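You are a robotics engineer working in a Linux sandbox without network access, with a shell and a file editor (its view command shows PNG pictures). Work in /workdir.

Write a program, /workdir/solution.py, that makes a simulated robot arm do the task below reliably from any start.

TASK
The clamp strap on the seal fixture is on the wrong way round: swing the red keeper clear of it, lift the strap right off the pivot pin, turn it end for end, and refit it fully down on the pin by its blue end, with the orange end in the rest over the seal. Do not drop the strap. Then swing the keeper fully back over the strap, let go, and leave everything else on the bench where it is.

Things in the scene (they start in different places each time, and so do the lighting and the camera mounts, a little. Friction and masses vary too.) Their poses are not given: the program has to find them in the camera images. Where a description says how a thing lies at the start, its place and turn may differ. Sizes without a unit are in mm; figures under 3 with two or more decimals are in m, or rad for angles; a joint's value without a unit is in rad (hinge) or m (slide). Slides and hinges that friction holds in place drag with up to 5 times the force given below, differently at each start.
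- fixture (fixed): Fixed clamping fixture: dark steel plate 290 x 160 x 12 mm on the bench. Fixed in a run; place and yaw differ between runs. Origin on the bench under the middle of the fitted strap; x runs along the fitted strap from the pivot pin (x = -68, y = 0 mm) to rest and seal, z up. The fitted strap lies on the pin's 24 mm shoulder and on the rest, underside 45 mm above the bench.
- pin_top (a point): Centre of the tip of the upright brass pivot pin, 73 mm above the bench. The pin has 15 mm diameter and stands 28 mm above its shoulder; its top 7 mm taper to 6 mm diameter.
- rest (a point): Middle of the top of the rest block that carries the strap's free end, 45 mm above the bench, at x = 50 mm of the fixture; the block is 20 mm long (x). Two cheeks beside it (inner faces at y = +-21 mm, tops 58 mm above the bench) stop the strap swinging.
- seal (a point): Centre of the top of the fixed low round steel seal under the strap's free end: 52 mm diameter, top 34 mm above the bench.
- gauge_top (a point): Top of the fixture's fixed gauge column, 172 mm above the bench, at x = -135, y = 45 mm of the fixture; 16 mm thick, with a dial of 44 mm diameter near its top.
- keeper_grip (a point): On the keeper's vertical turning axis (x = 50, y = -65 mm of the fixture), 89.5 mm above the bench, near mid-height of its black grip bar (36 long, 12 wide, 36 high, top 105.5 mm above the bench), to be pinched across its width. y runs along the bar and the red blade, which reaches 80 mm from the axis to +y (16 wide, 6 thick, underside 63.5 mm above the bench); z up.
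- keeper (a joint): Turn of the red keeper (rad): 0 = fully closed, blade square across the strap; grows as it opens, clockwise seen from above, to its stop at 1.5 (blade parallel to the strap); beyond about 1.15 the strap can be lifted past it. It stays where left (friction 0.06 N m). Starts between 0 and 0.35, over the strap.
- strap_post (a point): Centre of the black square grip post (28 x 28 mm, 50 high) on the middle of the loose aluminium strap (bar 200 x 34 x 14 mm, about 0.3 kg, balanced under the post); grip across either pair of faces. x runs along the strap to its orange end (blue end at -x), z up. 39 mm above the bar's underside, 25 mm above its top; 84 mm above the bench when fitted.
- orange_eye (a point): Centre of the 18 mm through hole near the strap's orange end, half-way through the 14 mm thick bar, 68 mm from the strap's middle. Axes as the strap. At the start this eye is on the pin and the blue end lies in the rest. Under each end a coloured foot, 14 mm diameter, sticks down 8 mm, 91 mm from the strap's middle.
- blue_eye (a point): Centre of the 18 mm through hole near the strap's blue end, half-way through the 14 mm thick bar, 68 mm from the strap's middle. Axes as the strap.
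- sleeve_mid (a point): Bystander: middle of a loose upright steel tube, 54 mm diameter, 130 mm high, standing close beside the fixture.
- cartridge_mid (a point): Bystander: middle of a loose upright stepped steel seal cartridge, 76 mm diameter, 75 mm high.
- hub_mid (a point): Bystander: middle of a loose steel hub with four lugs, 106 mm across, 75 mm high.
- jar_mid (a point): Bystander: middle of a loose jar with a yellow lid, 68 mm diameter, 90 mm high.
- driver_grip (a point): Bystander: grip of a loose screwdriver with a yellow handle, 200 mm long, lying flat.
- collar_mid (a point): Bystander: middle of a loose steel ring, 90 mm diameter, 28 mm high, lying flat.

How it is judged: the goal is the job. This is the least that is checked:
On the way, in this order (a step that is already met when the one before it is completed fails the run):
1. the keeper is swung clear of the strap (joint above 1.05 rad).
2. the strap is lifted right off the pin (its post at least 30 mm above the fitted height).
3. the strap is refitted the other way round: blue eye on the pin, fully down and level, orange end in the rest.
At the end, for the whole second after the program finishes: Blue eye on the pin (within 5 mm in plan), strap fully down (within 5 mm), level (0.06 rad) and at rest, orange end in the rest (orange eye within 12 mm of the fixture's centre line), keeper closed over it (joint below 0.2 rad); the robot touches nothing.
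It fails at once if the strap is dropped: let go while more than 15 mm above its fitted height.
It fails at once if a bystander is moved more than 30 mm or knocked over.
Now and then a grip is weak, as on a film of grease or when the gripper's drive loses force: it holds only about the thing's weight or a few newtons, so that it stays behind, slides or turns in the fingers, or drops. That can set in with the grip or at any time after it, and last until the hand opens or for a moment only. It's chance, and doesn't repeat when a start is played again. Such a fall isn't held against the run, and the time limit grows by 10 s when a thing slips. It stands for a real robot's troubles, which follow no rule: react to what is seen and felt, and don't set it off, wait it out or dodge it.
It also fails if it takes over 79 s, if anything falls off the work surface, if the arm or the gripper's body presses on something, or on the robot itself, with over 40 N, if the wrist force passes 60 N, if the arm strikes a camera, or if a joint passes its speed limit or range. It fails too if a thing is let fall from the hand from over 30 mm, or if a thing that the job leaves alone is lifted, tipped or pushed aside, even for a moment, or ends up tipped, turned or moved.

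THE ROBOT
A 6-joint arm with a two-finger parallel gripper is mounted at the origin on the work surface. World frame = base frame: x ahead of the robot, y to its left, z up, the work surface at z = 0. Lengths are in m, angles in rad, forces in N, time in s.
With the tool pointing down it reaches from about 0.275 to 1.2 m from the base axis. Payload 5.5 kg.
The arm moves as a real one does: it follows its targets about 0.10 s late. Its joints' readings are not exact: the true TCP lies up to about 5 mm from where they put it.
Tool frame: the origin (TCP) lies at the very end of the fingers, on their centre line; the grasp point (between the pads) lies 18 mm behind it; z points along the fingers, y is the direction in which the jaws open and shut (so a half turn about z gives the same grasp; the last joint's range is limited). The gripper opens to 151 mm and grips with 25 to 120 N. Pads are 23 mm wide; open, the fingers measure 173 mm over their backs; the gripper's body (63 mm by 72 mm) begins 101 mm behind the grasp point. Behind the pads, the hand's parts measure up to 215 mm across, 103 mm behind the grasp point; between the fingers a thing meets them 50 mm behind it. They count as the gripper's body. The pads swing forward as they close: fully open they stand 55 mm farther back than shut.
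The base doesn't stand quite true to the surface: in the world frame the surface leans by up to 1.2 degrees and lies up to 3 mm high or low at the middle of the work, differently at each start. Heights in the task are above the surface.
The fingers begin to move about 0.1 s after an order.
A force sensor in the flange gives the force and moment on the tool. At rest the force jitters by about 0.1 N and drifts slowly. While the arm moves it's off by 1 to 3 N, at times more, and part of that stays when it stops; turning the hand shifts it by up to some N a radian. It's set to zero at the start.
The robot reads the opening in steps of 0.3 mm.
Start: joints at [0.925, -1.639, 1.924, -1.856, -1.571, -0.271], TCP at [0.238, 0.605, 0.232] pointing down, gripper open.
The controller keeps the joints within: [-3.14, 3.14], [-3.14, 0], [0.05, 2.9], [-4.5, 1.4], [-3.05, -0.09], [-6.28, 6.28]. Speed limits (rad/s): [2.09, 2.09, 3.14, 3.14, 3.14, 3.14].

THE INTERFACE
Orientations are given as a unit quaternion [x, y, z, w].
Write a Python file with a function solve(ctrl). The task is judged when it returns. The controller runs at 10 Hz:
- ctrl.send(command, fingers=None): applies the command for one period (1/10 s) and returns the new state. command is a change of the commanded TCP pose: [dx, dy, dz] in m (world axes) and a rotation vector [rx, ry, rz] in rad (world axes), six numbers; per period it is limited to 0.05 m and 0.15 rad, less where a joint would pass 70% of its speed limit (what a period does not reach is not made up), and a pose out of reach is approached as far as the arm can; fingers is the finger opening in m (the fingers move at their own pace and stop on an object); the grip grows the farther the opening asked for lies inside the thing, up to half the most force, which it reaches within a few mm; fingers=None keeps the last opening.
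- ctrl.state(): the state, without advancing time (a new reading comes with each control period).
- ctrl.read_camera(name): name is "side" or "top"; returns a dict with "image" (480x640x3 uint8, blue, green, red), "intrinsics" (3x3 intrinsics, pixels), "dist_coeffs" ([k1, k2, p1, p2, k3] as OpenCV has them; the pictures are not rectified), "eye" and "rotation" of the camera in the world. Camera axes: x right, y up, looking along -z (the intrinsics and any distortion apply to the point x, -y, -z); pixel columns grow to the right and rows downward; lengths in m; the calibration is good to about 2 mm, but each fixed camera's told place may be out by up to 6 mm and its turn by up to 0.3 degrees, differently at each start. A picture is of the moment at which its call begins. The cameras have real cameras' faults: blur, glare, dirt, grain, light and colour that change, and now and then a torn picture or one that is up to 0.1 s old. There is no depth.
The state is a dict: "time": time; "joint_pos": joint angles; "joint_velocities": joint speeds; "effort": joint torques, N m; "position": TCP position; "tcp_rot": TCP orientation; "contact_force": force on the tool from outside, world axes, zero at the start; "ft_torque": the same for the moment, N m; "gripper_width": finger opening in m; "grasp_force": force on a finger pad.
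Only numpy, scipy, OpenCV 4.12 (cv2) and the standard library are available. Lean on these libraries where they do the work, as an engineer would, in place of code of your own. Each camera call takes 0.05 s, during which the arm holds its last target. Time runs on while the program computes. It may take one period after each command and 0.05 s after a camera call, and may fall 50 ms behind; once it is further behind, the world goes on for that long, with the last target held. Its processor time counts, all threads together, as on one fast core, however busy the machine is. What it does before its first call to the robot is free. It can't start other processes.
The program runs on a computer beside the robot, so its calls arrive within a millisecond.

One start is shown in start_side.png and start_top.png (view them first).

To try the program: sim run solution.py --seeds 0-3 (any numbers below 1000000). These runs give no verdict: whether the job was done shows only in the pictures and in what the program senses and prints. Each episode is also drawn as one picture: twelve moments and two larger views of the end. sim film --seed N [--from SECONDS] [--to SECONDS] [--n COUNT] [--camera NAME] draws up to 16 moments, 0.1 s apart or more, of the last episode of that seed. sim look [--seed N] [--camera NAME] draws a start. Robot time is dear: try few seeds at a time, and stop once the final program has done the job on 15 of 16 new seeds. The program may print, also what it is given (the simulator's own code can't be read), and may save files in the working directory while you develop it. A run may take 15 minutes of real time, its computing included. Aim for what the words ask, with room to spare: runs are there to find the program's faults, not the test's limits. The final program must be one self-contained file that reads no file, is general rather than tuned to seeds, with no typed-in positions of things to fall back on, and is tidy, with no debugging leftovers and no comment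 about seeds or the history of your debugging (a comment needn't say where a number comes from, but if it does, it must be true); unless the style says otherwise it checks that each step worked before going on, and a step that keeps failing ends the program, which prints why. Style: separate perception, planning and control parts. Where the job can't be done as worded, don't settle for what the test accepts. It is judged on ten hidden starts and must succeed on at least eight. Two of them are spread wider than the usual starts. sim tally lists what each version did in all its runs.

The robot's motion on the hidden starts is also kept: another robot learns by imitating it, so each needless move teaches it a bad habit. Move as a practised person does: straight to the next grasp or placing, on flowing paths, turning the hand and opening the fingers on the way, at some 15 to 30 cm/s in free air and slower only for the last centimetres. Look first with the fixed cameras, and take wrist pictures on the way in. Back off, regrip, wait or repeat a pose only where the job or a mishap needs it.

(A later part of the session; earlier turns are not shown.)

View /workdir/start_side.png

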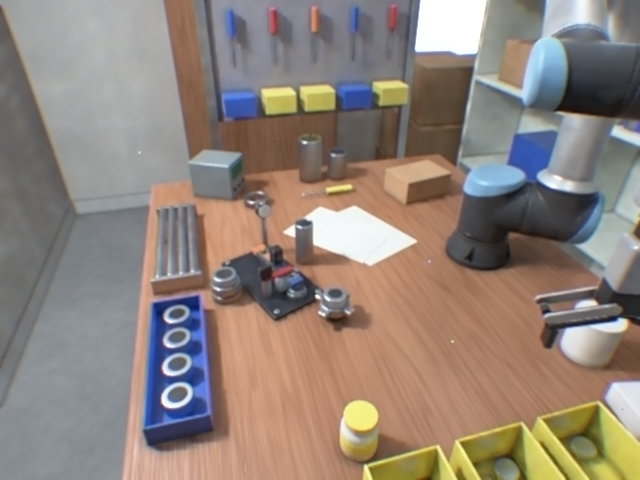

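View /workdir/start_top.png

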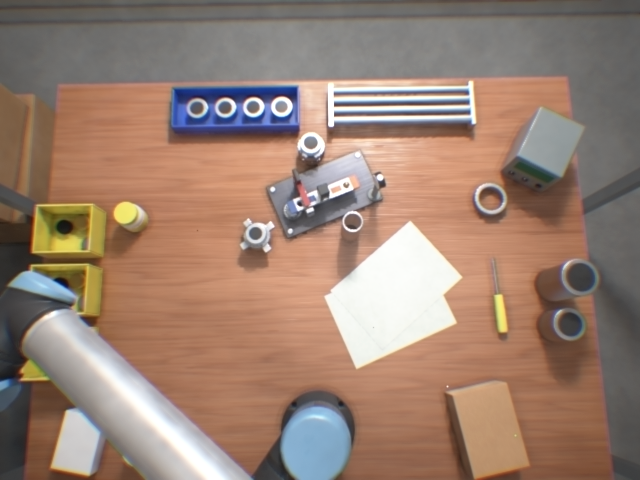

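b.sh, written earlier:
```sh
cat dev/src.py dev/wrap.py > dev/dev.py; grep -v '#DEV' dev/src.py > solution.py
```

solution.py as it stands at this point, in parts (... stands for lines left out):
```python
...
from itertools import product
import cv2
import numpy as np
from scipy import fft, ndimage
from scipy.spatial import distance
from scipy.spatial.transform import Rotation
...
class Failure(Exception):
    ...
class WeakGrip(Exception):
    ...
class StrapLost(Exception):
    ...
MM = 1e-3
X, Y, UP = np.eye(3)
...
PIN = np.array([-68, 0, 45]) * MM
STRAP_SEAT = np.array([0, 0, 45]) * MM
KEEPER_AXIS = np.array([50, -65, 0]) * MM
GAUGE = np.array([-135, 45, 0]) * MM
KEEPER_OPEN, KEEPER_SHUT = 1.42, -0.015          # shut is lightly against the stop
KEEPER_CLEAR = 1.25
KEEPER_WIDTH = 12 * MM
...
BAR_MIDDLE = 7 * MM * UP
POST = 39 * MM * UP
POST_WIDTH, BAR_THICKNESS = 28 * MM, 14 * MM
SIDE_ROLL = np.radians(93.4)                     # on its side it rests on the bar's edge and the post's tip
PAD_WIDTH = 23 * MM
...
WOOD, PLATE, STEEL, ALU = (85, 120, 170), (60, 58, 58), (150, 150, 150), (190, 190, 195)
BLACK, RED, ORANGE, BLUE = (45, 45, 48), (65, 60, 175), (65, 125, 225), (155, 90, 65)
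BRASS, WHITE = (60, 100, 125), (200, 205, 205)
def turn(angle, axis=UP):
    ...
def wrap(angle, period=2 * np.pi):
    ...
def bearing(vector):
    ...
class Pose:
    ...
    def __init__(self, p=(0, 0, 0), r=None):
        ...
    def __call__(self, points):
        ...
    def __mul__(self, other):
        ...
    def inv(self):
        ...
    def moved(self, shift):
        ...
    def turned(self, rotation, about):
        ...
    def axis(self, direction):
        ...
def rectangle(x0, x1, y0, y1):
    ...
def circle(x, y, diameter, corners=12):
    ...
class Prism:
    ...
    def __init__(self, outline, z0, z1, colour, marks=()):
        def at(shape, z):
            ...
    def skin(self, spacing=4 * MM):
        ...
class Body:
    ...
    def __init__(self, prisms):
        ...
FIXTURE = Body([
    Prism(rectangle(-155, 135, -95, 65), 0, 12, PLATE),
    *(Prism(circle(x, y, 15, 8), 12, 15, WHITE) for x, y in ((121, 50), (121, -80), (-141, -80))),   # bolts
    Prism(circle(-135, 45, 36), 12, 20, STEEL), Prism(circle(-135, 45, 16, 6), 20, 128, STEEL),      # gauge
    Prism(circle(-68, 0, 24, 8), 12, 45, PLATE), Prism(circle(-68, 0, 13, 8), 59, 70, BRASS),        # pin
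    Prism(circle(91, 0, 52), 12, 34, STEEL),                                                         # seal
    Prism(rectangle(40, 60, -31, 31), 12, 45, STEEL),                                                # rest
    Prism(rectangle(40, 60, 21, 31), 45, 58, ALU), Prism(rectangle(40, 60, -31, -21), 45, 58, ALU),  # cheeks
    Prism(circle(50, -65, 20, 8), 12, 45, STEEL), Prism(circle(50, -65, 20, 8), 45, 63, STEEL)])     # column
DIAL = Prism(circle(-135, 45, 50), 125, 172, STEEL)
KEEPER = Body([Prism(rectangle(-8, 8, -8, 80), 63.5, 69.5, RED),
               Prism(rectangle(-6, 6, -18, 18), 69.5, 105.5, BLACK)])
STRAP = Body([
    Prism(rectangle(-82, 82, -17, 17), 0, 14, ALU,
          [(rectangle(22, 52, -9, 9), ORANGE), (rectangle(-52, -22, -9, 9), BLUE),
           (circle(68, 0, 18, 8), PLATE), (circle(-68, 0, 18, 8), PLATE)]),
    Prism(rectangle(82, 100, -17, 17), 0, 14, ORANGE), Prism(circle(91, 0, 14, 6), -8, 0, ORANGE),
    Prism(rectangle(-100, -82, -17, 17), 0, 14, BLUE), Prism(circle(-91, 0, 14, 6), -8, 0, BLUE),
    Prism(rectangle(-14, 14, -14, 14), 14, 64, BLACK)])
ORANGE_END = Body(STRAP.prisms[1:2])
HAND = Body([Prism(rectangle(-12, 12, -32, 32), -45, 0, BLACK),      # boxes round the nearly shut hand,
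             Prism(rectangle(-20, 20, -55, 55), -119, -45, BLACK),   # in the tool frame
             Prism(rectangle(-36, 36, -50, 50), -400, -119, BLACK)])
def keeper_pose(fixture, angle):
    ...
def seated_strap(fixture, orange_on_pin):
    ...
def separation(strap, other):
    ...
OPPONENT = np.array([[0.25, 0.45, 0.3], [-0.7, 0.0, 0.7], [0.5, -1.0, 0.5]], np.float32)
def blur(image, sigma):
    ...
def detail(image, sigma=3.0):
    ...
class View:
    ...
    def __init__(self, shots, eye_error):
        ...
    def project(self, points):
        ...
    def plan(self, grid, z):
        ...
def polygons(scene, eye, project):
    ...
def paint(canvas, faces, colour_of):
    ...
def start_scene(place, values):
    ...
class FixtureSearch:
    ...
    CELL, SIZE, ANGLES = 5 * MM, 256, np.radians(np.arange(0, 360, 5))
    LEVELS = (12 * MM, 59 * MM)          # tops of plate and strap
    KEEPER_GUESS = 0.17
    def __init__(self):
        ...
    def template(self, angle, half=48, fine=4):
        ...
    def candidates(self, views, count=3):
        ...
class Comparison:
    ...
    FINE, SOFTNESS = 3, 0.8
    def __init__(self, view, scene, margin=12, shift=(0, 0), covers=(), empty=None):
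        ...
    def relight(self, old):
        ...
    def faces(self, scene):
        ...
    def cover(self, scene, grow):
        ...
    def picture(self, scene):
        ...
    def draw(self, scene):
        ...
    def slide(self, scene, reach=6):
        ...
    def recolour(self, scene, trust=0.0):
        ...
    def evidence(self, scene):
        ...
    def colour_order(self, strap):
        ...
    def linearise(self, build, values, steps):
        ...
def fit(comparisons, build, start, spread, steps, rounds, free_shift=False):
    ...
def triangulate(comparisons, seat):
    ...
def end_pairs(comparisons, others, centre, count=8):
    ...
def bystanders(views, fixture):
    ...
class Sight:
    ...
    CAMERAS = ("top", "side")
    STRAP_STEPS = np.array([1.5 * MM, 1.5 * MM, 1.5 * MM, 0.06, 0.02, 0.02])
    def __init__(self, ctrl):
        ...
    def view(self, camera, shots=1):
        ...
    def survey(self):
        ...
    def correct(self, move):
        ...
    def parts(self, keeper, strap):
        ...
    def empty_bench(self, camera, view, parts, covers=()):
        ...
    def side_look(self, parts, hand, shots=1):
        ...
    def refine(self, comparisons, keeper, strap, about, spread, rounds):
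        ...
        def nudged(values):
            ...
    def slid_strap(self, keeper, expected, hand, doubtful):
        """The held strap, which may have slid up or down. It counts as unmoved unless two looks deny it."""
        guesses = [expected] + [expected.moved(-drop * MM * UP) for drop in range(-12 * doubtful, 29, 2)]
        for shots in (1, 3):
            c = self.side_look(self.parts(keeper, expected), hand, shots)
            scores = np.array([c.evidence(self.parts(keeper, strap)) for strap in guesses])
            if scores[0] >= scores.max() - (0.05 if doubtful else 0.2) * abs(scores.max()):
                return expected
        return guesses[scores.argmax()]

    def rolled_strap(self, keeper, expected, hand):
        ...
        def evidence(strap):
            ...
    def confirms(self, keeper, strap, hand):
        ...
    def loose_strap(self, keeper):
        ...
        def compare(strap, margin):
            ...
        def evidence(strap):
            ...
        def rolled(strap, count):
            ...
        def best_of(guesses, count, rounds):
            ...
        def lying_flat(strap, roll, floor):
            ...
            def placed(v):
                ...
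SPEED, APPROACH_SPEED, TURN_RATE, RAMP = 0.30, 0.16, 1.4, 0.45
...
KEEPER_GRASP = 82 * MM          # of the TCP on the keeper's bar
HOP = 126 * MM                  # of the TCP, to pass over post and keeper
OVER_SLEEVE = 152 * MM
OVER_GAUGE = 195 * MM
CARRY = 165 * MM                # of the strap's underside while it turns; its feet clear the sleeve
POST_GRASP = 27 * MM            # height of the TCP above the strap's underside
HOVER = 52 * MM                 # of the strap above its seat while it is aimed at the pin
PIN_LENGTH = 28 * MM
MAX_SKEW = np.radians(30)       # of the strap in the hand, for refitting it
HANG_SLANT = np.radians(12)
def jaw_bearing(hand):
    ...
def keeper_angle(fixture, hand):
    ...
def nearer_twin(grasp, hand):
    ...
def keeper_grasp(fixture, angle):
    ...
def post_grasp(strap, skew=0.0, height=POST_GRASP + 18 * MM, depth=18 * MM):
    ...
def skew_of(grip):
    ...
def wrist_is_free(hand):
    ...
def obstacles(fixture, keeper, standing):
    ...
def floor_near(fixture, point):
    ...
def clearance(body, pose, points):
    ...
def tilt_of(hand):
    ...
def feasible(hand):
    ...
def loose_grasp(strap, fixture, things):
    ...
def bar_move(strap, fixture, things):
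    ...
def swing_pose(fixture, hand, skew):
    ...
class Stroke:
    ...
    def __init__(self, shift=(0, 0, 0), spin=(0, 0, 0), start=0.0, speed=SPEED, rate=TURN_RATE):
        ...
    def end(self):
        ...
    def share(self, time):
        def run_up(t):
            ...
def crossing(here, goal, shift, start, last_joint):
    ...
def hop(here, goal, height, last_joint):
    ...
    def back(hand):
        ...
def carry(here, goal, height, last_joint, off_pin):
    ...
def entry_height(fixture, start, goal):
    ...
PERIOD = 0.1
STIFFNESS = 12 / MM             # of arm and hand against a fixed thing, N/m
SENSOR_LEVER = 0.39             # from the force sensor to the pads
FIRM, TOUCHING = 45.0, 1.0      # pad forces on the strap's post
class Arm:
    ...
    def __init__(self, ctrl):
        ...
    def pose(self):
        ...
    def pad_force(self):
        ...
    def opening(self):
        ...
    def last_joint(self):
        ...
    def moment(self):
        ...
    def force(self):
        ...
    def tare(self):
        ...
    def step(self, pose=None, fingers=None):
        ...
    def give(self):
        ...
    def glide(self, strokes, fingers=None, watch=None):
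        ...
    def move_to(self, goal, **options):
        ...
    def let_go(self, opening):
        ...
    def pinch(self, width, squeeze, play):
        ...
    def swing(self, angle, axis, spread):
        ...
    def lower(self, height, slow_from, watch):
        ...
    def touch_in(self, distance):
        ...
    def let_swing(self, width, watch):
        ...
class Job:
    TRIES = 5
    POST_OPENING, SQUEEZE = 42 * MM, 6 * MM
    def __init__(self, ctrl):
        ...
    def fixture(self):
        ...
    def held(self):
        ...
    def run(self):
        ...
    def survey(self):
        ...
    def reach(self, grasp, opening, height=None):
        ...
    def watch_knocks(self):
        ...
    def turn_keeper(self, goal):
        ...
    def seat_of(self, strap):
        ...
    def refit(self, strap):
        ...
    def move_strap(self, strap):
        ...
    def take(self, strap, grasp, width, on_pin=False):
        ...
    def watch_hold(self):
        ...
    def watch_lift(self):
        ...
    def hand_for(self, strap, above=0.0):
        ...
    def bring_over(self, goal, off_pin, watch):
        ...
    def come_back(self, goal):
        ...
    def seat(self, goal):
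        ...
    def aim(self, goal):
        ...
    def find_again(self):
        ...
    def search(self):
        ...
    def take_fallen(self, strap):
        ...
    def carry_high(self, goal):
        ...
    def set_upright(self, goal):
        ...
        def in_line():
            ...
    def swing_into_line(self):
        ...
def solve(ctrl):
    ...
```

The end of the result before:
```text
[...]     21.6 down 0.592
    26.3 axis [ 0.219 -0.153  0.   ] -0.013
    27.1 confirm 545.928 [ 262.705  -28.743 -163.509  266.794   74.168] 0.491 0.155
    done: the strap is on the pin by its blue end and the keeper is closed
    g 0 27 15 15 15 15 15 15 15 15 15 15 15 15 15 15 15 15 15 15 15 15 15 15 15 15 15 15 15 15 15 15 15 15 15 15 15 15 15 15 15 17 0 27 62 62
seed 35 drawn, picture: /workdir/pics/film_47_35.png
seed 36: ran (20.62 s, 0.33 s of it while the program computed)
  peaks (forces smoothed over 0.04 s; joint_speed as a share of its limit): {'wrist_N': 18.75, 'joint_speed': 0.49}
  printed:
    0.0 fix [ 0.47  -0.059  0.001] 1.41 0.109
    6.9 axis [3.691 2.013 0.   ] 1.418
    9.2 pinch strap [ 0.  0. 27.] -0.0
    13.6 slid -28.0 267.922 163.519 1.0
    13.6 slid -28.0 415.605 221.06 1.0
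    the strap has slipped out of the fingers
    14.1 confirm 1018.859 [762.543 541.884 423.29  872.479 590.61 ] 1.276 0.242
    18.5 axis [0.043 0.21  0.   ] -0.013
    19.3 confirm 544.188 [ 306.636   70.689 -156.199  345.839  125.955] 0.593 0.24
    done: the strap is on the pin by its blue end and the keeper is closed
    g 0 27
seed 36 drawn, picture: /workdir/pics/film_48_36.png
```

```bash
cd /workdir; sed -i 's/^HOVER = 52 \* MM .*/HOVER = 62 * MM                 # of the strap above its seat for the last look; allows for a long slide/; s/range(-12 \* doubtful, 29, 2)/range(-12 * doubtful, 35, 2)/' dev/src.py; bash dev/b.sh; awk 'length>120{print FILENAME": "FNR": "length}' solution.py; sed -n '/^class Sight/,$p' solution.py | head -420
```

```bash
cd /workdir; sed -n '/^class Job/,$p' solution.py; wc -l solution.py
```

```text
solution.py: 645: 125
solution.py: 756: 121
solution.py: 781: 140
solution.py: 977: 124
solution.py: 1256: 124
class Sight:
    """What the two fixed cameras tell, in the arm's frame as far as that is known."""
    CAMERAS = ("top", "side")
    STRAP_STEPS = np.array([1.5 * MM, 1.5 * MM, 1.5 * MM, 0.06, 0.02, 0.02])

    def __init__(self, ctrl):
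        self.ctrl, self.search = ctrl, FixtureSearch()
        self.fixture = None          # taken as level
        self.lean = None             # the fixture as seen, relative to that
        self.eye_error = np.zeros(3)
        self.side_eye = None
        self.shift, self.first, self.first_parts = {}, {}, []

    def view(self, camera, shots=1):
        return View([self.ctrl.read_camera(camera) for _ in range(shots)], self.eye_error)

    def survey(self):
        """Locates the fixture. Returns the keeper's angle, or None if nothing looks like the fixture."""
        views = [self.view(camera, 3) for camera in self.CAMERAS]
        trials = []
        for x, y, yaw in self.search.candidates(views):
            place, values = np.array([x, y, 0]), np.array([yaw, 0, 0, self.search.KEEPER_GUESS])
            scene = start_scene(place, values)
            comparisons = [Comparison(view, scene) for view in views]
            trials.append((sum(c.slide(scene) for c in comparisons), place, values, comparisons))
        match, place, values, comparisons = max(trials, key=lambda trial: trial[0])
        if match < 0.4:
            return None
        for rounds in (3, 4):
            values = fit(comparisons, lambda v: start_scene(place, v), values, [1, 0.01, 0.01, 0.3],
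                         [0.015, 0.02, 0.02, 0.04], rounds, free_shift=True)
            seat = place + STRAP_SEAT
            move = triangulate(comparisons, seat)
            for c in comparisons:
                c.shift -= c.view.project(seat + move) - c.view.project(seat)
            place = place + move
        (_, seen), *parts = start_scene(place, values)
        self.fixture = Pose(seen(STRAP_SEAT + POST) - STRAP_SEAT - POST, turn(values[0]))
        self.lean = self.fixture.inv() * seen
        self.side_eye = views[1].eye
        self.first_parts = [(body, self.fixture.inv() * pose) for body, pose in parts]
        for camera, c in zip(self.CAMERAS, comparisons):
            self.shift[camera], self.first[camera] = c.shift, c.view.image
        return values[3]

    def correct(self, move):
        """Takes over a correction of the fixture's place that the arm has felt."""
        self.fixture = self.fixture.moved(move)
        self.eye_error = self.eye_error + move

    def parts(self, keeper, strap):
        return [(KEEPER, keeper_pose(self.fixture * self.lean, keeper)), (STRAP, strap)]

    def empty_bench(self, camera, view, parts, covers=()):
        """The view as it would be without strap and keeper: the first picture, patched with a drawing."""
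        scene = [(FIXTURE, self.fixture * self.lean)] + parts
        c = Comparison(view, scene, 12, self.shift[camera], covers)
        empty = c.relight(self.first[camera])
        c.recolour(scene)
        c.backdrop = c.image
        old, drawn = empty[c.window], c.picture(scene[:1])
        hidden = c.cover([(body, self.fixture * pose) for body, pose in self.first_parts], 2)
        misfit = [blur((detail(c.image - picture) ** 2).sum(2), 2) for picture in (drawn, old)]
        patch = hidden | (c.cover(scene[:1], 0) & (misfit[0] < misfit[1]))
        old += blur(patch.astype(np.float32), 0.8)[..., None] * (drawn - old)
        return empty

    def side_look(self, parts, hand, shots=1):
        view, covers = self.view("side", shots), [(HAND, hand)]
        return Comparison(view, parts, 22, self.shift["side"], covers, self.empty_bench("side", view, parts, covers))

    def refine(self, comparisons, keeper, strap, about, spread, rounds):
        """Fits those of the strap's moves and turns (in its own axes) whose spread is not zero."""
        free = np.flatnonzero(spread)

        def nudged(values):
            change = values @ np.eye(6)[free]
            return (strap * Pose(change[:3])).turned(Rotation.from_rotvec(change[3:]), about)
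        return nudged(fit(comparisons, lambda v: self.parts(keeper, nudged(v)), np.zeros(len(free)),
                          np.array(spread)[free], self.STRAP_STEPS[free], rounds))

    def slid_strap(self, keeper, expected, hand, doubtful):
        """The held strap, which may have slid up or down. It counts as unmoved unless two looks deny it."""
        guesses = [expected] + [expected.moved(-drop * MM * UP) for drop in range(-12 * doubtful, 35, 2)]
        for shots in (1, 3):
            c = self.side_look(self.parts(keeper, expected), hand, shots)
            scores = np.array([c.evidence(self.parts(keeper, strap)) for strap in guesses])
            if scores[0] >= scores.max() - (0.05 if doubtful else 0.2) * abs(scores.max()):
                return expected
        return guesses[scores.argmax()]

    def rolled_strap(self, keeper, expected, hand):
        """The held strap, which may have slid and rolled between the pads. Best seen end on."""
        c = self.side_look(self.parts(keeper, expected), hand, 3)

        def evidence(strap):
            return c.evidence(self.parts(keeper, strap))
        guesses = [(expected * Pose([0, y * MM, z * MM])).turned(turn(roll, X), BAR_MIDDLE)
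                   for y, z, roll in product(range(-30, 31, 5), range(-15, 21, 5), np.arange(-2, 3) * 0.3)]
        guesses = [strap for strap in guesses if abs((hand.inv() * strap)(50 * MM * UP)[0]) < 18 * MM]
        best = max((self.refine([c], keeper, strap, BAR_MIDDLE, [0, 6 * MM, 6 * MM, 0.3, 0, 0], 8)
                    for strap in sorted(guesses, key=evidence)[-3:]), key=evidence)
        return best

    def confirms(self, keeper, strap, hand):
        """Whether the side camera shows the strap at this pose rather than nowhere, displaced or reversed."""
        others = [strap.moved(height * MM * UP) for height in (10, 20, 28)]
        others += [strap.turned(turn(pitch, Y), eye * MM * X) for pitch, eye in ((0.15, 68), (-0.15, -68))]
        for shots in (1, 3):
            c = self.side_look(self.parts(keeper, strap), hand, shots)
            here, *elsewhere = (c.evidence(self.parts(keeper, pose)) for pose in [strap] + others)
            gain = here - c.evidence(self.parts(keeper, strap)[:1])
            area = (c.cover([(STRAP, strap)], 0) & c.visible).sum()
            if 1.15 * here > max(elsewhere) and gain > 0.1 * area and c.colour_order(strap) > 0:
                return True
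        return False

    def loose_strap(self, keeper):
        """Searches both pictures for the strap, lying any way.

        Returns its likely poses (best first), and the keeper's angle and the bystanders as they are now.
        """
        views = {camera: self.view(camera, 3) for camera in self.CAMERAS}
        standing = bystanders(views.values(), self.fixture)
        seats = [seated_strap(self.fixture, way) for way in (True, False)]
        no_strap = self.parts(keeper, None)[:1]
        empty = {camera: self.empty_bench(camera, view, no_strap) for camera, view in views.items()}

        def compare(strap, margin):
            found = []
            for camera, view in views.items():
                nearer = [(Body([prism]), Pose()) for prism in standing[:1]
                          if np.linalg.norm(prism.high.mean(0) - view.eye) < np.linalg.norm(strap.p - view.eye)]
                found.append(Comparison(view, self.parts(keeper, strap), margin, self.shift[camera],
                                        nearer, empty[camera]))
            return found

        def evidence(strap):
            return sum(c.evidence(self.parts(keeper, strap)) for c in wide)

        def rolled(strap, count):
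            return [strap.turned(turn(roll, X), BAR_MIDDLE) for roll in np.arange(count) * 2 * np.pi / count]

        def best_of(guesses, count, rounds):
            return max((self.refine(compare(strap, 12), keeper, strap, BAR_MIDDLE, 6 * self.STRAP_STEPS, rounds)
                        for strap in sorted(guesses, key=evidence)[-count:]), key=evidence)

        def lying_flat(strap, roll, floor):
            """The strap where the top camera sees it, but resting level on a floor at a given roll."""
            rotation, middle = turn(bearing(strap.axis(X))) * turn(roll, X), strap(BAR_MIDDLE)
            height = self.fixture.p[2] + floor - rotation.apply(STRAP.points - BAR_MIDDLE)[:, 2].min()
            ray = middle - views["top"].eye
            middle = middle + ray * (height - middle[2]) / ray[2]

            def placed(v):
                return Pose(middle + [v[0], v[1], 0], turn(v[2]) * rotation) * Pose(-BAR_MIDDLE)
            steps = self.STRAP_STEPS[[0, 1, 5]]
            return placed(fit(compare(strap, 12), lambda v: self.parts(keeper, placed(v)), np.zeros(3), 6 * steps, steps, 3))

        wide, guesses = compare(seats[0], 75), list(seats)
        for orange, blue in end_pairs(wide, no_strap, self.fixture.p):
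            along = Rotation.align_vectors([orange - blue, UP], [X, UP], [np.inf, 1])[0]
            guesses += rolled(Pose((orange + blue) / 2, along) * Pose(-BAR_MIDDLE), 10)
        best = best_of(guesses, 4, 4)
        wide = compare(best, 25)
        turns = rolled(best, 24)
        best = best_of([max(turns[i:i + 3], key=evidence) for i in range(0, 24, 3)], 3, 6)
        if sum(c.colour_order(best) for c in wide) < 0:
            best = best * Pose(r=turn(np.pi))
        gain = evidence(best) - sum(c.evidence(no_strap) for c in wide)
        found = [best] if gain > 0.25 * sum(c.cover([(STRAP, best)], 0).sum() for c in wide) else []
        if found and abs(best.axis(UP)[2]) < 0.5:
            sides = max(([lying_flat(best, roll, floor) for roll in (SIDE_ROLL, -SIDE_ROLL)] for floor in (0, 12 * MM)),
                        key=lambda pair: sum(map(evidence, pair)))
            if max(map(evidence, sides)) > evidence(best) - 0.15 * gain:
                found = sorted(sides, key=evidence, reverse=True)
        wide = compare(seats[0], 40)
        angle = max(np.arange(0, 1.51, 0.05), key=lambda a: sum(c.evidence(self.parts(a, best)) for c in wide))
        return found, angle if abs(angle - keeper) > 0.1 else keeper, standing


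# ----------------------------------------------------------------------------------------------
# Planning
# ----------------------------------------------------------------------------------------------
SPEED, APPROACH_SPEED, TURN_RATE, RAMP = 0.30, 0.16, 1.4, 0.45

# Heights above the bench
KEEPER_GRASP = 82 * MM          # of the TCP on the keeper's bar
HOP = 126 * MM                  # of the TCP, to pass over post and keeper
OVER_SLEEVE = 152 * MM
OVER_GAUGE = 195 * MM
CARRY = 165 * MM                # of the strap's underside while it turns; its feet clear the sleeve

POST_GRASP = 27 * MM            # height of the TCP above the strap's underside
HOVER = 62 * MM                 # of the strap above its seat for the last look; allows for a long slide
PIN_LENGTH = 28 * MM
MAX_SKEW = np.radians(30)       # of the strap in the hand, for refitting it
HANG_SLANT = np.radians(12)


def jaw_bearing(hand):
    return bearing(hand.axis(Y))


def keeper_angle(fixture, hand):
    """The keeper's angle when its bar lies flat between this hand's pads."""
    return wrap(bearing(fixture.axis(X)) - jaw_bearing(hand) - KEEPER_OPEN / 2, np.pi) + KEEPER_OPEN / 2


def nearer_twin(grasp, hand):
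    """The grasp or its half turn about the fingers, whichever the hand reaches with less turning."""
    return grasp * Pose(r=turn(np.pi * (grasp.axis(Y) @ hand.axis(Y) < 0)))


def keeper_grasp(fixture, angle):
    return keeper_pose(fixture, angle) * Pose(KEEPER_GRASP * UP, turn(np.pi / 2) * turn(np.pi, X))


def post_grasp(strap, skew=0.0, height=POST_GRASP + 18 * MM, depth=18 * MM):
    """Jaws along the strap, so that the pads fix its yaw and pitch. The fingers lean by skew from the post."""
    return strap * Pose(height * UP, turn(skew, X) * turn(np.pi / 2) * turn(np.pi, X)) * Pose(depth * UP)


def skew_of(grip):
    """Angle between post and fingers for a strap held at grip (its pose in the tool frame)."""
    post = grip.axis(UP)
    return np.arctan2(post[0], -post[2])


def wrist_is_free(hand):
    """Whether the wrist behind this tool pose keeps well away from the base's axis."""
    return np.linalg.norm(hand(-0.4 * UP)[:2]) > 0.3


def obstacles(fixture, keeper, standing):
    """Points on everything that stands on the plate or beside it."""
    return np.vstack([fixture(prism.skin()) for prism in FIXTURE.prisms[1:] + [DIAL]]
                     + [keeper_pose(fixture, keeper)(prism.skin()) for prism in KEEPER.prisms]
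                     + [prism.skin() for prism in standing])


def floor_near(fixture, point):
    """Points on the plate and the bench around a point."""
    floor = np.stack(np.meshgrid(*[np.arange(-60, 61, 5) * MM] * 2, [0]), -1).reshape(-1, 3)
    floor += fixture.inv()(point) * [1, 1, 0]
    plate = FIXTURE.prisms[0].high
    floor[:, 2] = plate[0, 2] * ((floor >= plate.min(0)) & (floor <= plate.max(0)))[:, :2].all(1)
    return fixture(floor)


def clearance(body, pose, points):
    """The least gap between the points and boxes round the body's prisms."""
    local = pose.inv()(points)
    return min(np.maximum(box.low.min(0) - local, local - box.high.max(0)).max(1).min() for box in body.prisms)


def tilt_of(hand):
    return np.arccos(np.clip(-hand.axis(UP)[2], -1, 1))


def feasible(hand):
    return tilt_of(hand) < 0.75 and wrist_is_free(hand * Pose(-0.2 * UP))


def loose_grasp(strap, fixture, things):
    """The best grasp on the post of a fallen strap that keeps the hand clear of everything, or None."""
    points = np.vstack([things, floor_near(fixture, strap(POST)), strap(STRAP.prisms[0].skin())])
    options = []
    for skew, height, depth in product(np.radians(range(-130, 131, 10)), (45 * MM, 50 * MM), np.array([18, 13, 9]) * MM):
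        hand = post_grasp(strap, skew, height, depth)
        gap = clearance(HAND, hand, points) if feasible(hand) else 0
        if gap > 2.5 * MM:
            options.append((0.5 * abs(skew) + (abs(skew) > MAX_SKEW) + tilt_of(hand)
                            + 50 * (height - depth) - 200 * min(gap, 4 * MM), hand))
    return min(options, key=lambda option: option[0])[1] if options else None


def bar_move(strap, fixture, things):
    """For a strap on its side whose post is hemmed in: a grasp on its bar and a roomier place, or None."""
    down = -np.sign(strap.axis(Y)[2])
    across_bar = Rotation.from_matrix(np.column_stack([np.cross(UP, down * Y), UP, down * Y]))
    grips = [Pose(BAR_MIDDLE + along * MM * X + 5 * MM * down * Y, across_bar) for along in (32, -32, 44, -44)]
    grips = [grip for grip in grips if feasible(strap * grip) and clearance(HAND, strap * grip, things) > 3 * MM]
    if not grips:
        return None
    here, lying = fixture.inv() * strap, turn(-down * SIDE_ROLL, X)
    height = 12 * MM - lying.apply(STRAP.points)[:, 2].min()
    places = [Pose([x * MM, y * MM, height], turn(bearing(here.axis(X)) + yaw) * lying)
              for x, y, yaw in product(range(-120, 21, 10), range(-60, 31, 10), np.arange(-6, 7) * 0.25)]
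    for place in sorted(places, key=lambda place: separation(place, here)):
        if not -80 * MM < place(50 * MM * UP)[1] < 50 * MM:          # the post must rest on the plate
            continue
        place = fixture * place
        if clearance(STRAP, place, things) > 7 * MM and clearance(HAND, post_grasp(place, np.pi / 2 * down, depth=9 * MM), things) > 7 * MM:
            for grip in grips:
                if clearance(HAND, place * grip, things) > 5 * MM:
                    return strap * grip, place
    return None


def swing_pose(fixture, hand, skew):
    """The hand high over the fixture, at the slant at which a lightly gripped strap comes to hang."""
    upright = turn(jaw_bearing(hand) + np.pi / 2) * turn(np.pi, X)
    slant = np.sign(skew) * np.clip(np.radians(105) - abs(skew), -HANG_SLANT, HANG_SLANT)
    return Pose(fixture((CARRY + 50 * MM) * UP), turn(slant, np.cross(UP, upright.apply(X))) * upright)


class Stroke:
    """A smooth shift and turn. Strokes that overlap in time add up to a flowing path."""

    def __init__(self, shift=(0, 0, 0), spin=(0, 0, 0), start=0.0, speed=SPEED, rate=TURN_RATE):
        self.shift, self.spin, self.start = np.array(shift, float), np.array(spin, float), start
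        cruise = max(np.linalg.norm(shift) / speed, np.linalg.norm(spin) / rate, 1e-4)
        self.ramp = min(RAMP, np.sqrt(cruise * RAMP))
        self.duration = max(cruise, self.ramp) + self.ramp

    @property
    def end(self):
        return self.start + self.duration

    def share(self, time):
        def run_up(t):
            x = np.clip(t / self.ramp, 0, 1)
            return self.ramp * (x ** 3 - x ** 4 / 2) + max(t - self.ramp, 0)
        span = self.duration - self.ramp
        return (run_up(time - self.start) - run_up(time - self.start - span)) / span


def crossing(here, goal, shift, start, last_joint):
    """Strokes that shift the hand and bring it to the goal's orientation, the last joint kept in range."""
    yaw = wrap(jaw_bearing(goal) - jaw_bearing(here))
    if abs(yaw) > 2.8 and abs(last_joint - yaw) > abs(last_joint + yaw) or abs(last_joint - yaw) > 5.5:
        yaw -= 2 * np.pi * np.sign(yaw)
    tilt = (turn(-yaw) * goal.r * here.r.inv()).as_rotvec()
    return [Stroke(spin=tilt, start=start, rate=0.45), Stroke(shift, yaw * UP, start)]


def hop(here, goal, height, last_joint):
    """Back along the fingers to a height, across, and in along the fingers."""
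    def back(hand):
        return hand.axis(UP) * max(height - hand.p[2], 0) / hand.axis(UP)[2]
    out, into = Stroke(back(here), speed=0.22), Stroke(-back(goal), speed=APPROACH_SPEED)
    across = crossing(here, goal, goal.p - here.p - out.shift - into.shift,
                      max(0.5 * out.duration, out.duration - 0.35), last_joint)
    into.start = max(max(stroke.end for stroke in across) - min(0.5 * into.duration, 0.38), out.end)
    return [out, *across, into]


def carry(here, goal, height, last_joint, off_pin):
    """Up to a height, round and across, and down. A strap that comes off the pin may turn early."""
    rise = max(height - here.p[2], 0)
    ease_off = Stroke(min(rise, PIN_LENGTH) * UP, speed=0.09)
    up = Stroke(rise * UP - ease_off.shift, start=0.62 * ease_off.duration, speed=0.22)
    down = Stroke((goal.p[2] - here.p[2] - rise) * UP, speed=APPROACH_SPEED)
    across = crossing(here, goal, (goal.p - here.p) * [1, 1, 0],
                      up.start + (0.4 if off_pin else 0.9) * up.duration, last_joint)
    down.start = max(max(stroke.end for stroke in across) - (0.6 if off_pin else 0.3), up.end)
    return [ease_off, up, *across, down]


def entry_height(fixture, start, goal):
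    """Height for the first approach: over the sleeve, and over the gauge if that is near the way."""
    way = np.linspace(start.p, goal.p, 50)
    near_gauge = np.linalg.norm((way - fixture(GAUGE))[:, :2], axis=1).min() < 100 * MM
    return fixture.p[2] + (OVER_GAUGE if near_gauge else OVER_SLEEVE)


# ----------------------------------------------------------------------------------------------
# Control
# ----------------------------------------------------------------------------------------------
PERIOD = 0.1
STIFFNESS = 12 / MM             # of arm and hand against a fixed thing, N/m
SENSOR_LEVER = 0.39             # from the force sensor to the pads
FIRM, TOUCHING = 45.0, 1.0      # pad forces on the strap's post


class Arm:
    """Moves the commanded tool pose, yielding to contact where asked."""

    def __init__(self, ctrl):
        self.ctrl, self.state = ctrl, ctrl.state()
        self.target = self.previous = self.pose
        self.tare()

    @property
    def pose(self):
        return Pose(self.state["position"], Rotation.from_quat(self.state["tcp_rot"]))

    @property
    def pad_force(self):
        return self.state["grasp_force"]

    @property
    def opening(self):
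        return self.state["gripper_width"]

    @property
    def last_joint(self):
        return self.state["joint_pos"][5]

    @property
    def moment(self):
        return self.state["ft_torque"] - self.moment_zero

    @property
    def force(self):
        """Force on the fingers. Its sideways part is taken from the moment, which drifts far less."""
        along = self.pose.axis(UP)
        axial = (self.state["contact_force"] - self.force_zero) @ along
        return axial * along + np.cross(self.moment, along) / SENSOR_LEVER

    def tare(self):
        self.force_zero, self.moment_zero = np.array(self.state["contact_force"]), np.array(self.state["ft_torque"])

    def step(self, pose=None, fingers=None):
        pose = pose or self.target
        change = np.r_[pose.p - self.target.p, (pose.r * self.target.r.inv()).as_rotvec()]
        self.state = self.ctrl.send(change, fingers)
        self.previous, self.target = self.target, pose
```

```text
class Job:
    TRIES = 5
    POST_OPENING, SQUEEZE = 42 * MM, 6 * MM

    def __init__(self, ctrl):
        self.sight = Sight(ctrl)
        self.arm = Arm(ctrl)
        self.home = self.arm.pose
        self.keeper = None           # its angle as last seen or felt
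        self.axis_felt = False
        self.standing = []           # bystanders, looked for only after a fall
        self.missed = None           # a seen pose of the fallen strap at which the fingers found nothing
        self.grip = None             # the strap's pose in the tool frame
        self.grip_width = POST_WIDTH
        self.grip_doubtful = False
        self.weak_readings = 0

    @property
    def fixture(self):
        return self.sight.fixture

    @property
    def held(self):
        return self.arm.pose * self.grip

    def run(self):
        self.survey()
        strap = seated_strap(self.fixture, True)
        for _ in range(2):
            before = self.fixture
            self.turn_keeper(KEEPER_OPEN)
            self.refit(strap.moved(self.fixture.p - before.p))
            self.turn_keeper(KEEPER_SHUT)
            self.arm.glide([Stroke(65 * MM * UP, speed=0.22)])
            strap = seated_strap(self.fixture, False)
            if self.sight.confirms(self.keeper, strap, self.arm.pose):
                return
            strap = self.search()
            if self.seat_of(strap) is False:
                return
        raise Failure("the strap does not stay on its seat")

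    def survey(self):
        for _ in range(self.TRIES):
            self.keeper = self.sight.survey()
            if self.keeper is not None:
                return
        raise Failure("the fixture is not to be seen")

    def reach(self, grasp, opening, height=None):
        """Brings the open hand to a grasp: straight if it is all but there, else by way of a height."""
        arm = self.arm
        grasp = nearer_twin(grasp, arm.target)
        if np.linalg.norm((grasp.inv() * arm.target).p[:2]) < 10 * MM and grasp.axis(Y) @ arm.target.axis(Y) > 0.9:
            arm.move_to(grasp, fingers=opening)
        else:
            height = self.fixture.p[2] + HOP if height is None else height
            arm.glide(hop(arm.target, grasp, height, arm.last_joint), opening, self.watch_knocks)

    def watch_knocks(self):
        if np.linalg.norm(self.arm.force) > 30:
            self.arm.step(self.arm.pose)
            raise Failure("the hand has run into something")

    # Keeper

    def turn_keeper(self, goal):
        arm = self.arm
        for _ in range(self.TRIES):
            grasp, play = keeper_grasp(self.fixture, self.keeper), (3 if self.axis_felt else 11) * MM
            far = np.linalg.norm(grasp.p - arm.target.p) > 0.2
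            self.reach(grasp, KEEPER_WIDTH + 2 * play + 12 * MM,
                       entry_height(self.fixture, arm.target, grasp) if far else None)
            arm.pinch(KEEPER_WIDTH, 3 * MM, play)
            if arm.pad_force > 15:
                start = keeper_angle(self.fixture, arm.target)
                axis = arm.swing(start - goal, grasp.p, play / 2)
                lag = max(arm.opening - KEEPER_WIDTH, 0) / PAD_WIDTH
                self.keeper = keeper_angle(self.fixture, arm.pose) - np.sign(goal - start) * lag
                self.sight.correct(axis - grasp.p)
                self.axis_felt |= abs(self.keeper - start) > 0.5
            arm.let_go(self.POST_OPENING)
            if abs(self.keeper - goal) < 0.06:
                return
        raise Failure("the keeper does not turn")

    # Strap

    def seat_of(self, strap):
        """True or False for a strap that is down on the pin by its orange or its blue end, else None."""
        for orange_on_pin in (True, False):
            if separation(strap, seated_strap(self.fixture, orange_on_pin)) < 9 * MM:
                return orange_on_pin
        return None

    def refit(self, strap):
        """Takes the strap from where it lies until it is seated by its blue end and let go."""
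        for _ in range(self.TRIES):
            try:
                strap = self.move_strap(strap)
            except StrapLost:
                print("the strap has slipped out of the fingers")
                strap = self.find_again()
            if self.seat_of(strap) is False:
                return
            if self.keeper < KEEPER_CLEAR:
                self.turn_keeper(KEEPER_OPEN)
        raise Failure("the strap keeps slipping")

    def move_strap(self, strap):
        """One try: pick, turn, seat and let go. If the grip weakens early, the strap is put back instead."""
        on_pin = self.seat_of(strap) is True
        goal = seated_strap(self.fixture, False)
        try:
            if on_pin:
                strap = seated_strap(self.fixture, True)
                self.take(strap, post_grasp(strap), POST_WIDTH, on_pin)
                self.bring_over(goal, True, self.watch_lift)
            else:
                self.take_fallen(strap)
                self.set_upright(goal)
                self.bring_over(goal, False, self.watch_hold)
        except WeakGrip:
            print("the grip is weak: putting the strap back to take it afresh")
            goal = seated_strap(self.fixture, True)
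            self.come_back(goal)
        self.seat(goal)
        self.arm.let_go(self.POST_OPENING)
        return goal

    def take(self, strap, grasp, width, on_pin=False):
        arm = self.arm
        near = on_pin and np.linalg.norm(grasp.p - arm.target.p) < 0.2
        creep = 0 if on_pin else 6 * MM
        self.reach(grasp * Pose(-creep * UP), width + 14 * MM, None if near else self.fixture.p[2] + OVER_GAUGE)
        if creep:
            arm.touch_in(creep)
        self.grip, self.grip_width = arm.target.inv() * strap, width
        self.grip_doubtful, self.weak_readings = not on_pin, 0
        arm.pinch(width, self.SQUEEZE, (3 if on_pin else 5) * MM)
        self.missed = strap if arm.pad_force < TOUCHING and not on_pin else None
        self.watch_hold()

    def watch_hold(self):
        arm = self.arm
        if arm.pad_force < TOUCHING and arm.opening < self.grip_width - 1.5 * MM:
            raise StrapLost
        self.weak_readings = self.weak_readings + 1 if arm.pad_force < FIRM else 0
        self.grip_doubtful |= abs(arm.pad_force - 60) > 3.5

    def watch_lift(self):
        """Gives up a weak grip for as long as putting the strap back is the shorter way."""
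        self.watch_hold()
        self.watch_knocks()
        turned = (self.held.r * seated_strap(self.fixture, True).r.inv()).magnitude()
        if self.weak_readings >= (1 if turned < 0.05 else 2) and turned < 0.8:
            raise WeakGrip

    def hand_for(self, strap, above=0.0):
        return (strap * self.grip.inv()).moved(above * UP)

    def bring_over(self, goal, off_pin, watch):
        arm, over = self.arm, self.hand_for(goal, HOVER)
        height = over.p[2] + CARRY - STRAP_SEAT[2] - HOVER
        arm.glide(carry(arm.target, over, height, arm.last_joint, off_pin), watch=watch)

    def come_back(self, goal):
        """After a lift that was broken off: back to over the pin, unless the strap has hardly left it."""
        arm = self.arm
        for _ in range(2):
            arm.step()
            self.watch_hold()
        over = self.hand_for(goal, HOVER)
        if arm.target.p[2] > over.p[2]:
            arm.glide(carry(arm.target, over, arm.target.p[2], arm.last_joint, True), watch=self.watch_hold)

    def seat(self, goal):
        """Aims the held strap at the pin and lowers it until it is known to be fully down."""
        arm = self.arm
        for attempt, offset in enumerate(np.array([0, 0, 6, -6]) * MM):
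            if attempt == 1:
                self.set_upright(goal)
                self.bring_over(goal, False, self.watch_hold)
            if self.held.p[2] - goal.p[2] > PIN_LENGTH + 10 * MM:
                self.grip = arm.pose.inv() * self.sight.slid_strap(self.keeper, self.held, arm.pose, self.grip_doubtful)
                self.aim(goal.moved(offset * goal.axis(Y)))
            height = self.hand_for(goal).p[2]
            arm.lower(height, (9 if self.grip_doubtful else 3) * MM, self.watch_hold)
            if abs(arm.pose.p[2] - height) < 4 * MM and not self.weak_readings:
                return
            if self.sight.confirms(self.keeper, goal, arm.pose):
                return
            print("the strap has not gone down on the pin: aiming again")
            self.grip_doubtful = True
            arm.move_to(arm.target.moved((height + HOVER - arm.target.p[2]) * UP), watch=self.watch_hold)
        raise Failure("the strap does not go down on the pin")

    def aim(self, goal):
        """Brings the eye to just over the pin's tip, sideways first if the strap has shifted in the hand."""
        arm, ready = self.arm, self.hand_for(goal, PIN_LENGTH + (9 if self.grip_doubtful else 5) * MM)
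        shift, spin = ready.p - arm.target.p, (ready.r * arm.target.r.inv()).as_rotvec()
        across = Stroke(shift * [1, 1, 0] + max(shift[2], 0) * UP, spin, speed=APPROACH_SPEED, rate=0.45)
        down = Stroke(min(shift[2], 0) * UP, start=max(across.end - 0.25, 0), speed=APPROACH_SPEED)
        arm.glide([across, down], watch=self.watch_hold)

    # After a fall

    def find_again(self):
        """Where the lost strap lies. One that was lost over the pin has usually come down on its seat."""
        arm = self.arm
        lost_at = self.held
        arm.let_go(self.POST_OPENING)
        for orange_on_pin in (True, False):
            seat = seated_strap(self.fixture, orange_on_pin)
            if separation(lost_at.moved((seat.p[2] - lost_at.p[2]) * UP), seat) < 9 * MM:
                arm.step()
                if self.sight.confirms(self.keeper, seat, arm.pose):
                    return seat
        return self.search()

    def search(self):
        """Takes the arm out of the cameras' way and looks for the strap with both."""
        arm = self.arm
        aside = Pose(self.home.p, turn(jaw_bearing(arm.target) - jaw_bearing(self.home)) * self.home.r)
        arm.glide(hop(arm.target, aside, self.fixture.p[2] + OVER_GAUGE, arm.last_joint), watch=self.watch_knocks)
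        for _ in range(3):
            poses, self.keeper, self.standing = self.sight.loose_strap(self.keeper)
            for strap in poses:
                if self.missed is None or separation(strap, self.missed) > 10 * MM:
                    return strap
        raise Failure("the strap is not to be seen")

    def take_fallen(self, strap):
        """Grips a fallen strap by its post, first moving it by its bar if the post is out of reach."""
        arm, things = self.arm, obstacles(self.fixture, self.keeper, self.standing)
        grasp = loose_grasp(strap, self.fixture, things)
        move = None if grasp else bar_move(strap, self.fixture, things)
        if move:
            self.take(strap, move[0], BAR_THICKNESS)
            strap = move[1]
            over = self.hand_for(strap, 14 * MM)
            arm.glide(carry(arm.target, over, self.fixture.p[2] + OVER_GAUGE, arm.last_joint, False), watch=self.watch_hold)
            arm.step()
            arm.lower(self.hand_for(strap).p[2], 4 * MM, self.watch_hold)
            arm.let_go(BAR_THICKNESS + 14 * MM)
            grasp = loose_grasp(strap, self.fixture, things)
        if grasp is None:
            raise Failure("the strap lies where it cannot be gripped without knocking something")
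        self.take(strap, grasp, POST_WIDTH)

    def carry_high(self, goal):
        arm = self.arm
        arm.glide(carry(arm.target, goal, goal.p[2], arm.last_joint, False), watch=self.watch_hold)
        arm.step()

    def set_upright(self, goal):
        """Lifts the strap clear, gets it into line with the fingers, and measures end on how it sits."""
        arm = self.arm
        towards = bearing(self.sight.side_eye - self.fixture.p)
        towards += np.pi * (abs(wrap(towards - bearing(goal.axis(X)))) > np.pi / 2)

        def in_line():
            return abs(skew_of(self.grip)) <= (MAX_SKEW if wrist_is_free(self.hand_for(goal)) else HANG_SLANT)
        for _ in range(3):
            if not in_line():
                self.swing_into_line()
            self.carry_high(self.hand_for(Pose(self.fixture(CARRY * UP), turn(towards))))
            self.grip = arm.pose.inv() * self.sight.rolled_strap(self.keeper, self.held, arm.pose)
            if in_line():
                return
        raise Failure("the strap will not come upright in the fingers")

    def swing_into_line(self):
        """Lets gravity turn a strap that was picked up askew, with the grip eased but never let go."""
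        arm, skew = self.arm, skew_of(self.grip)
        self.carry_high(swing_pose(self.fixture, arm.target, skew))
        arm.let_swing(POST_WIDTH, self.watch_hold)
        for _ in range(3):
            arm.step(fingers=POST_WIDTH - self.SQUEEZE)
        self.watch_hold()
        pivot = self.grip.inv()(-10 * MM * UP)
        self.grip = self.grip.turned(turn(skew, self.grip.r.inv().apply(Y)), pivot).moved(5 * MM * UP)


def solve(ctrl):
    try:
        Job(ctrl).run()
        print("done: the strap is on the pin by its blue end and the keeper is closed")
    except Failure as reason:
        print("stopped:", reason)
1304 solution.py
```

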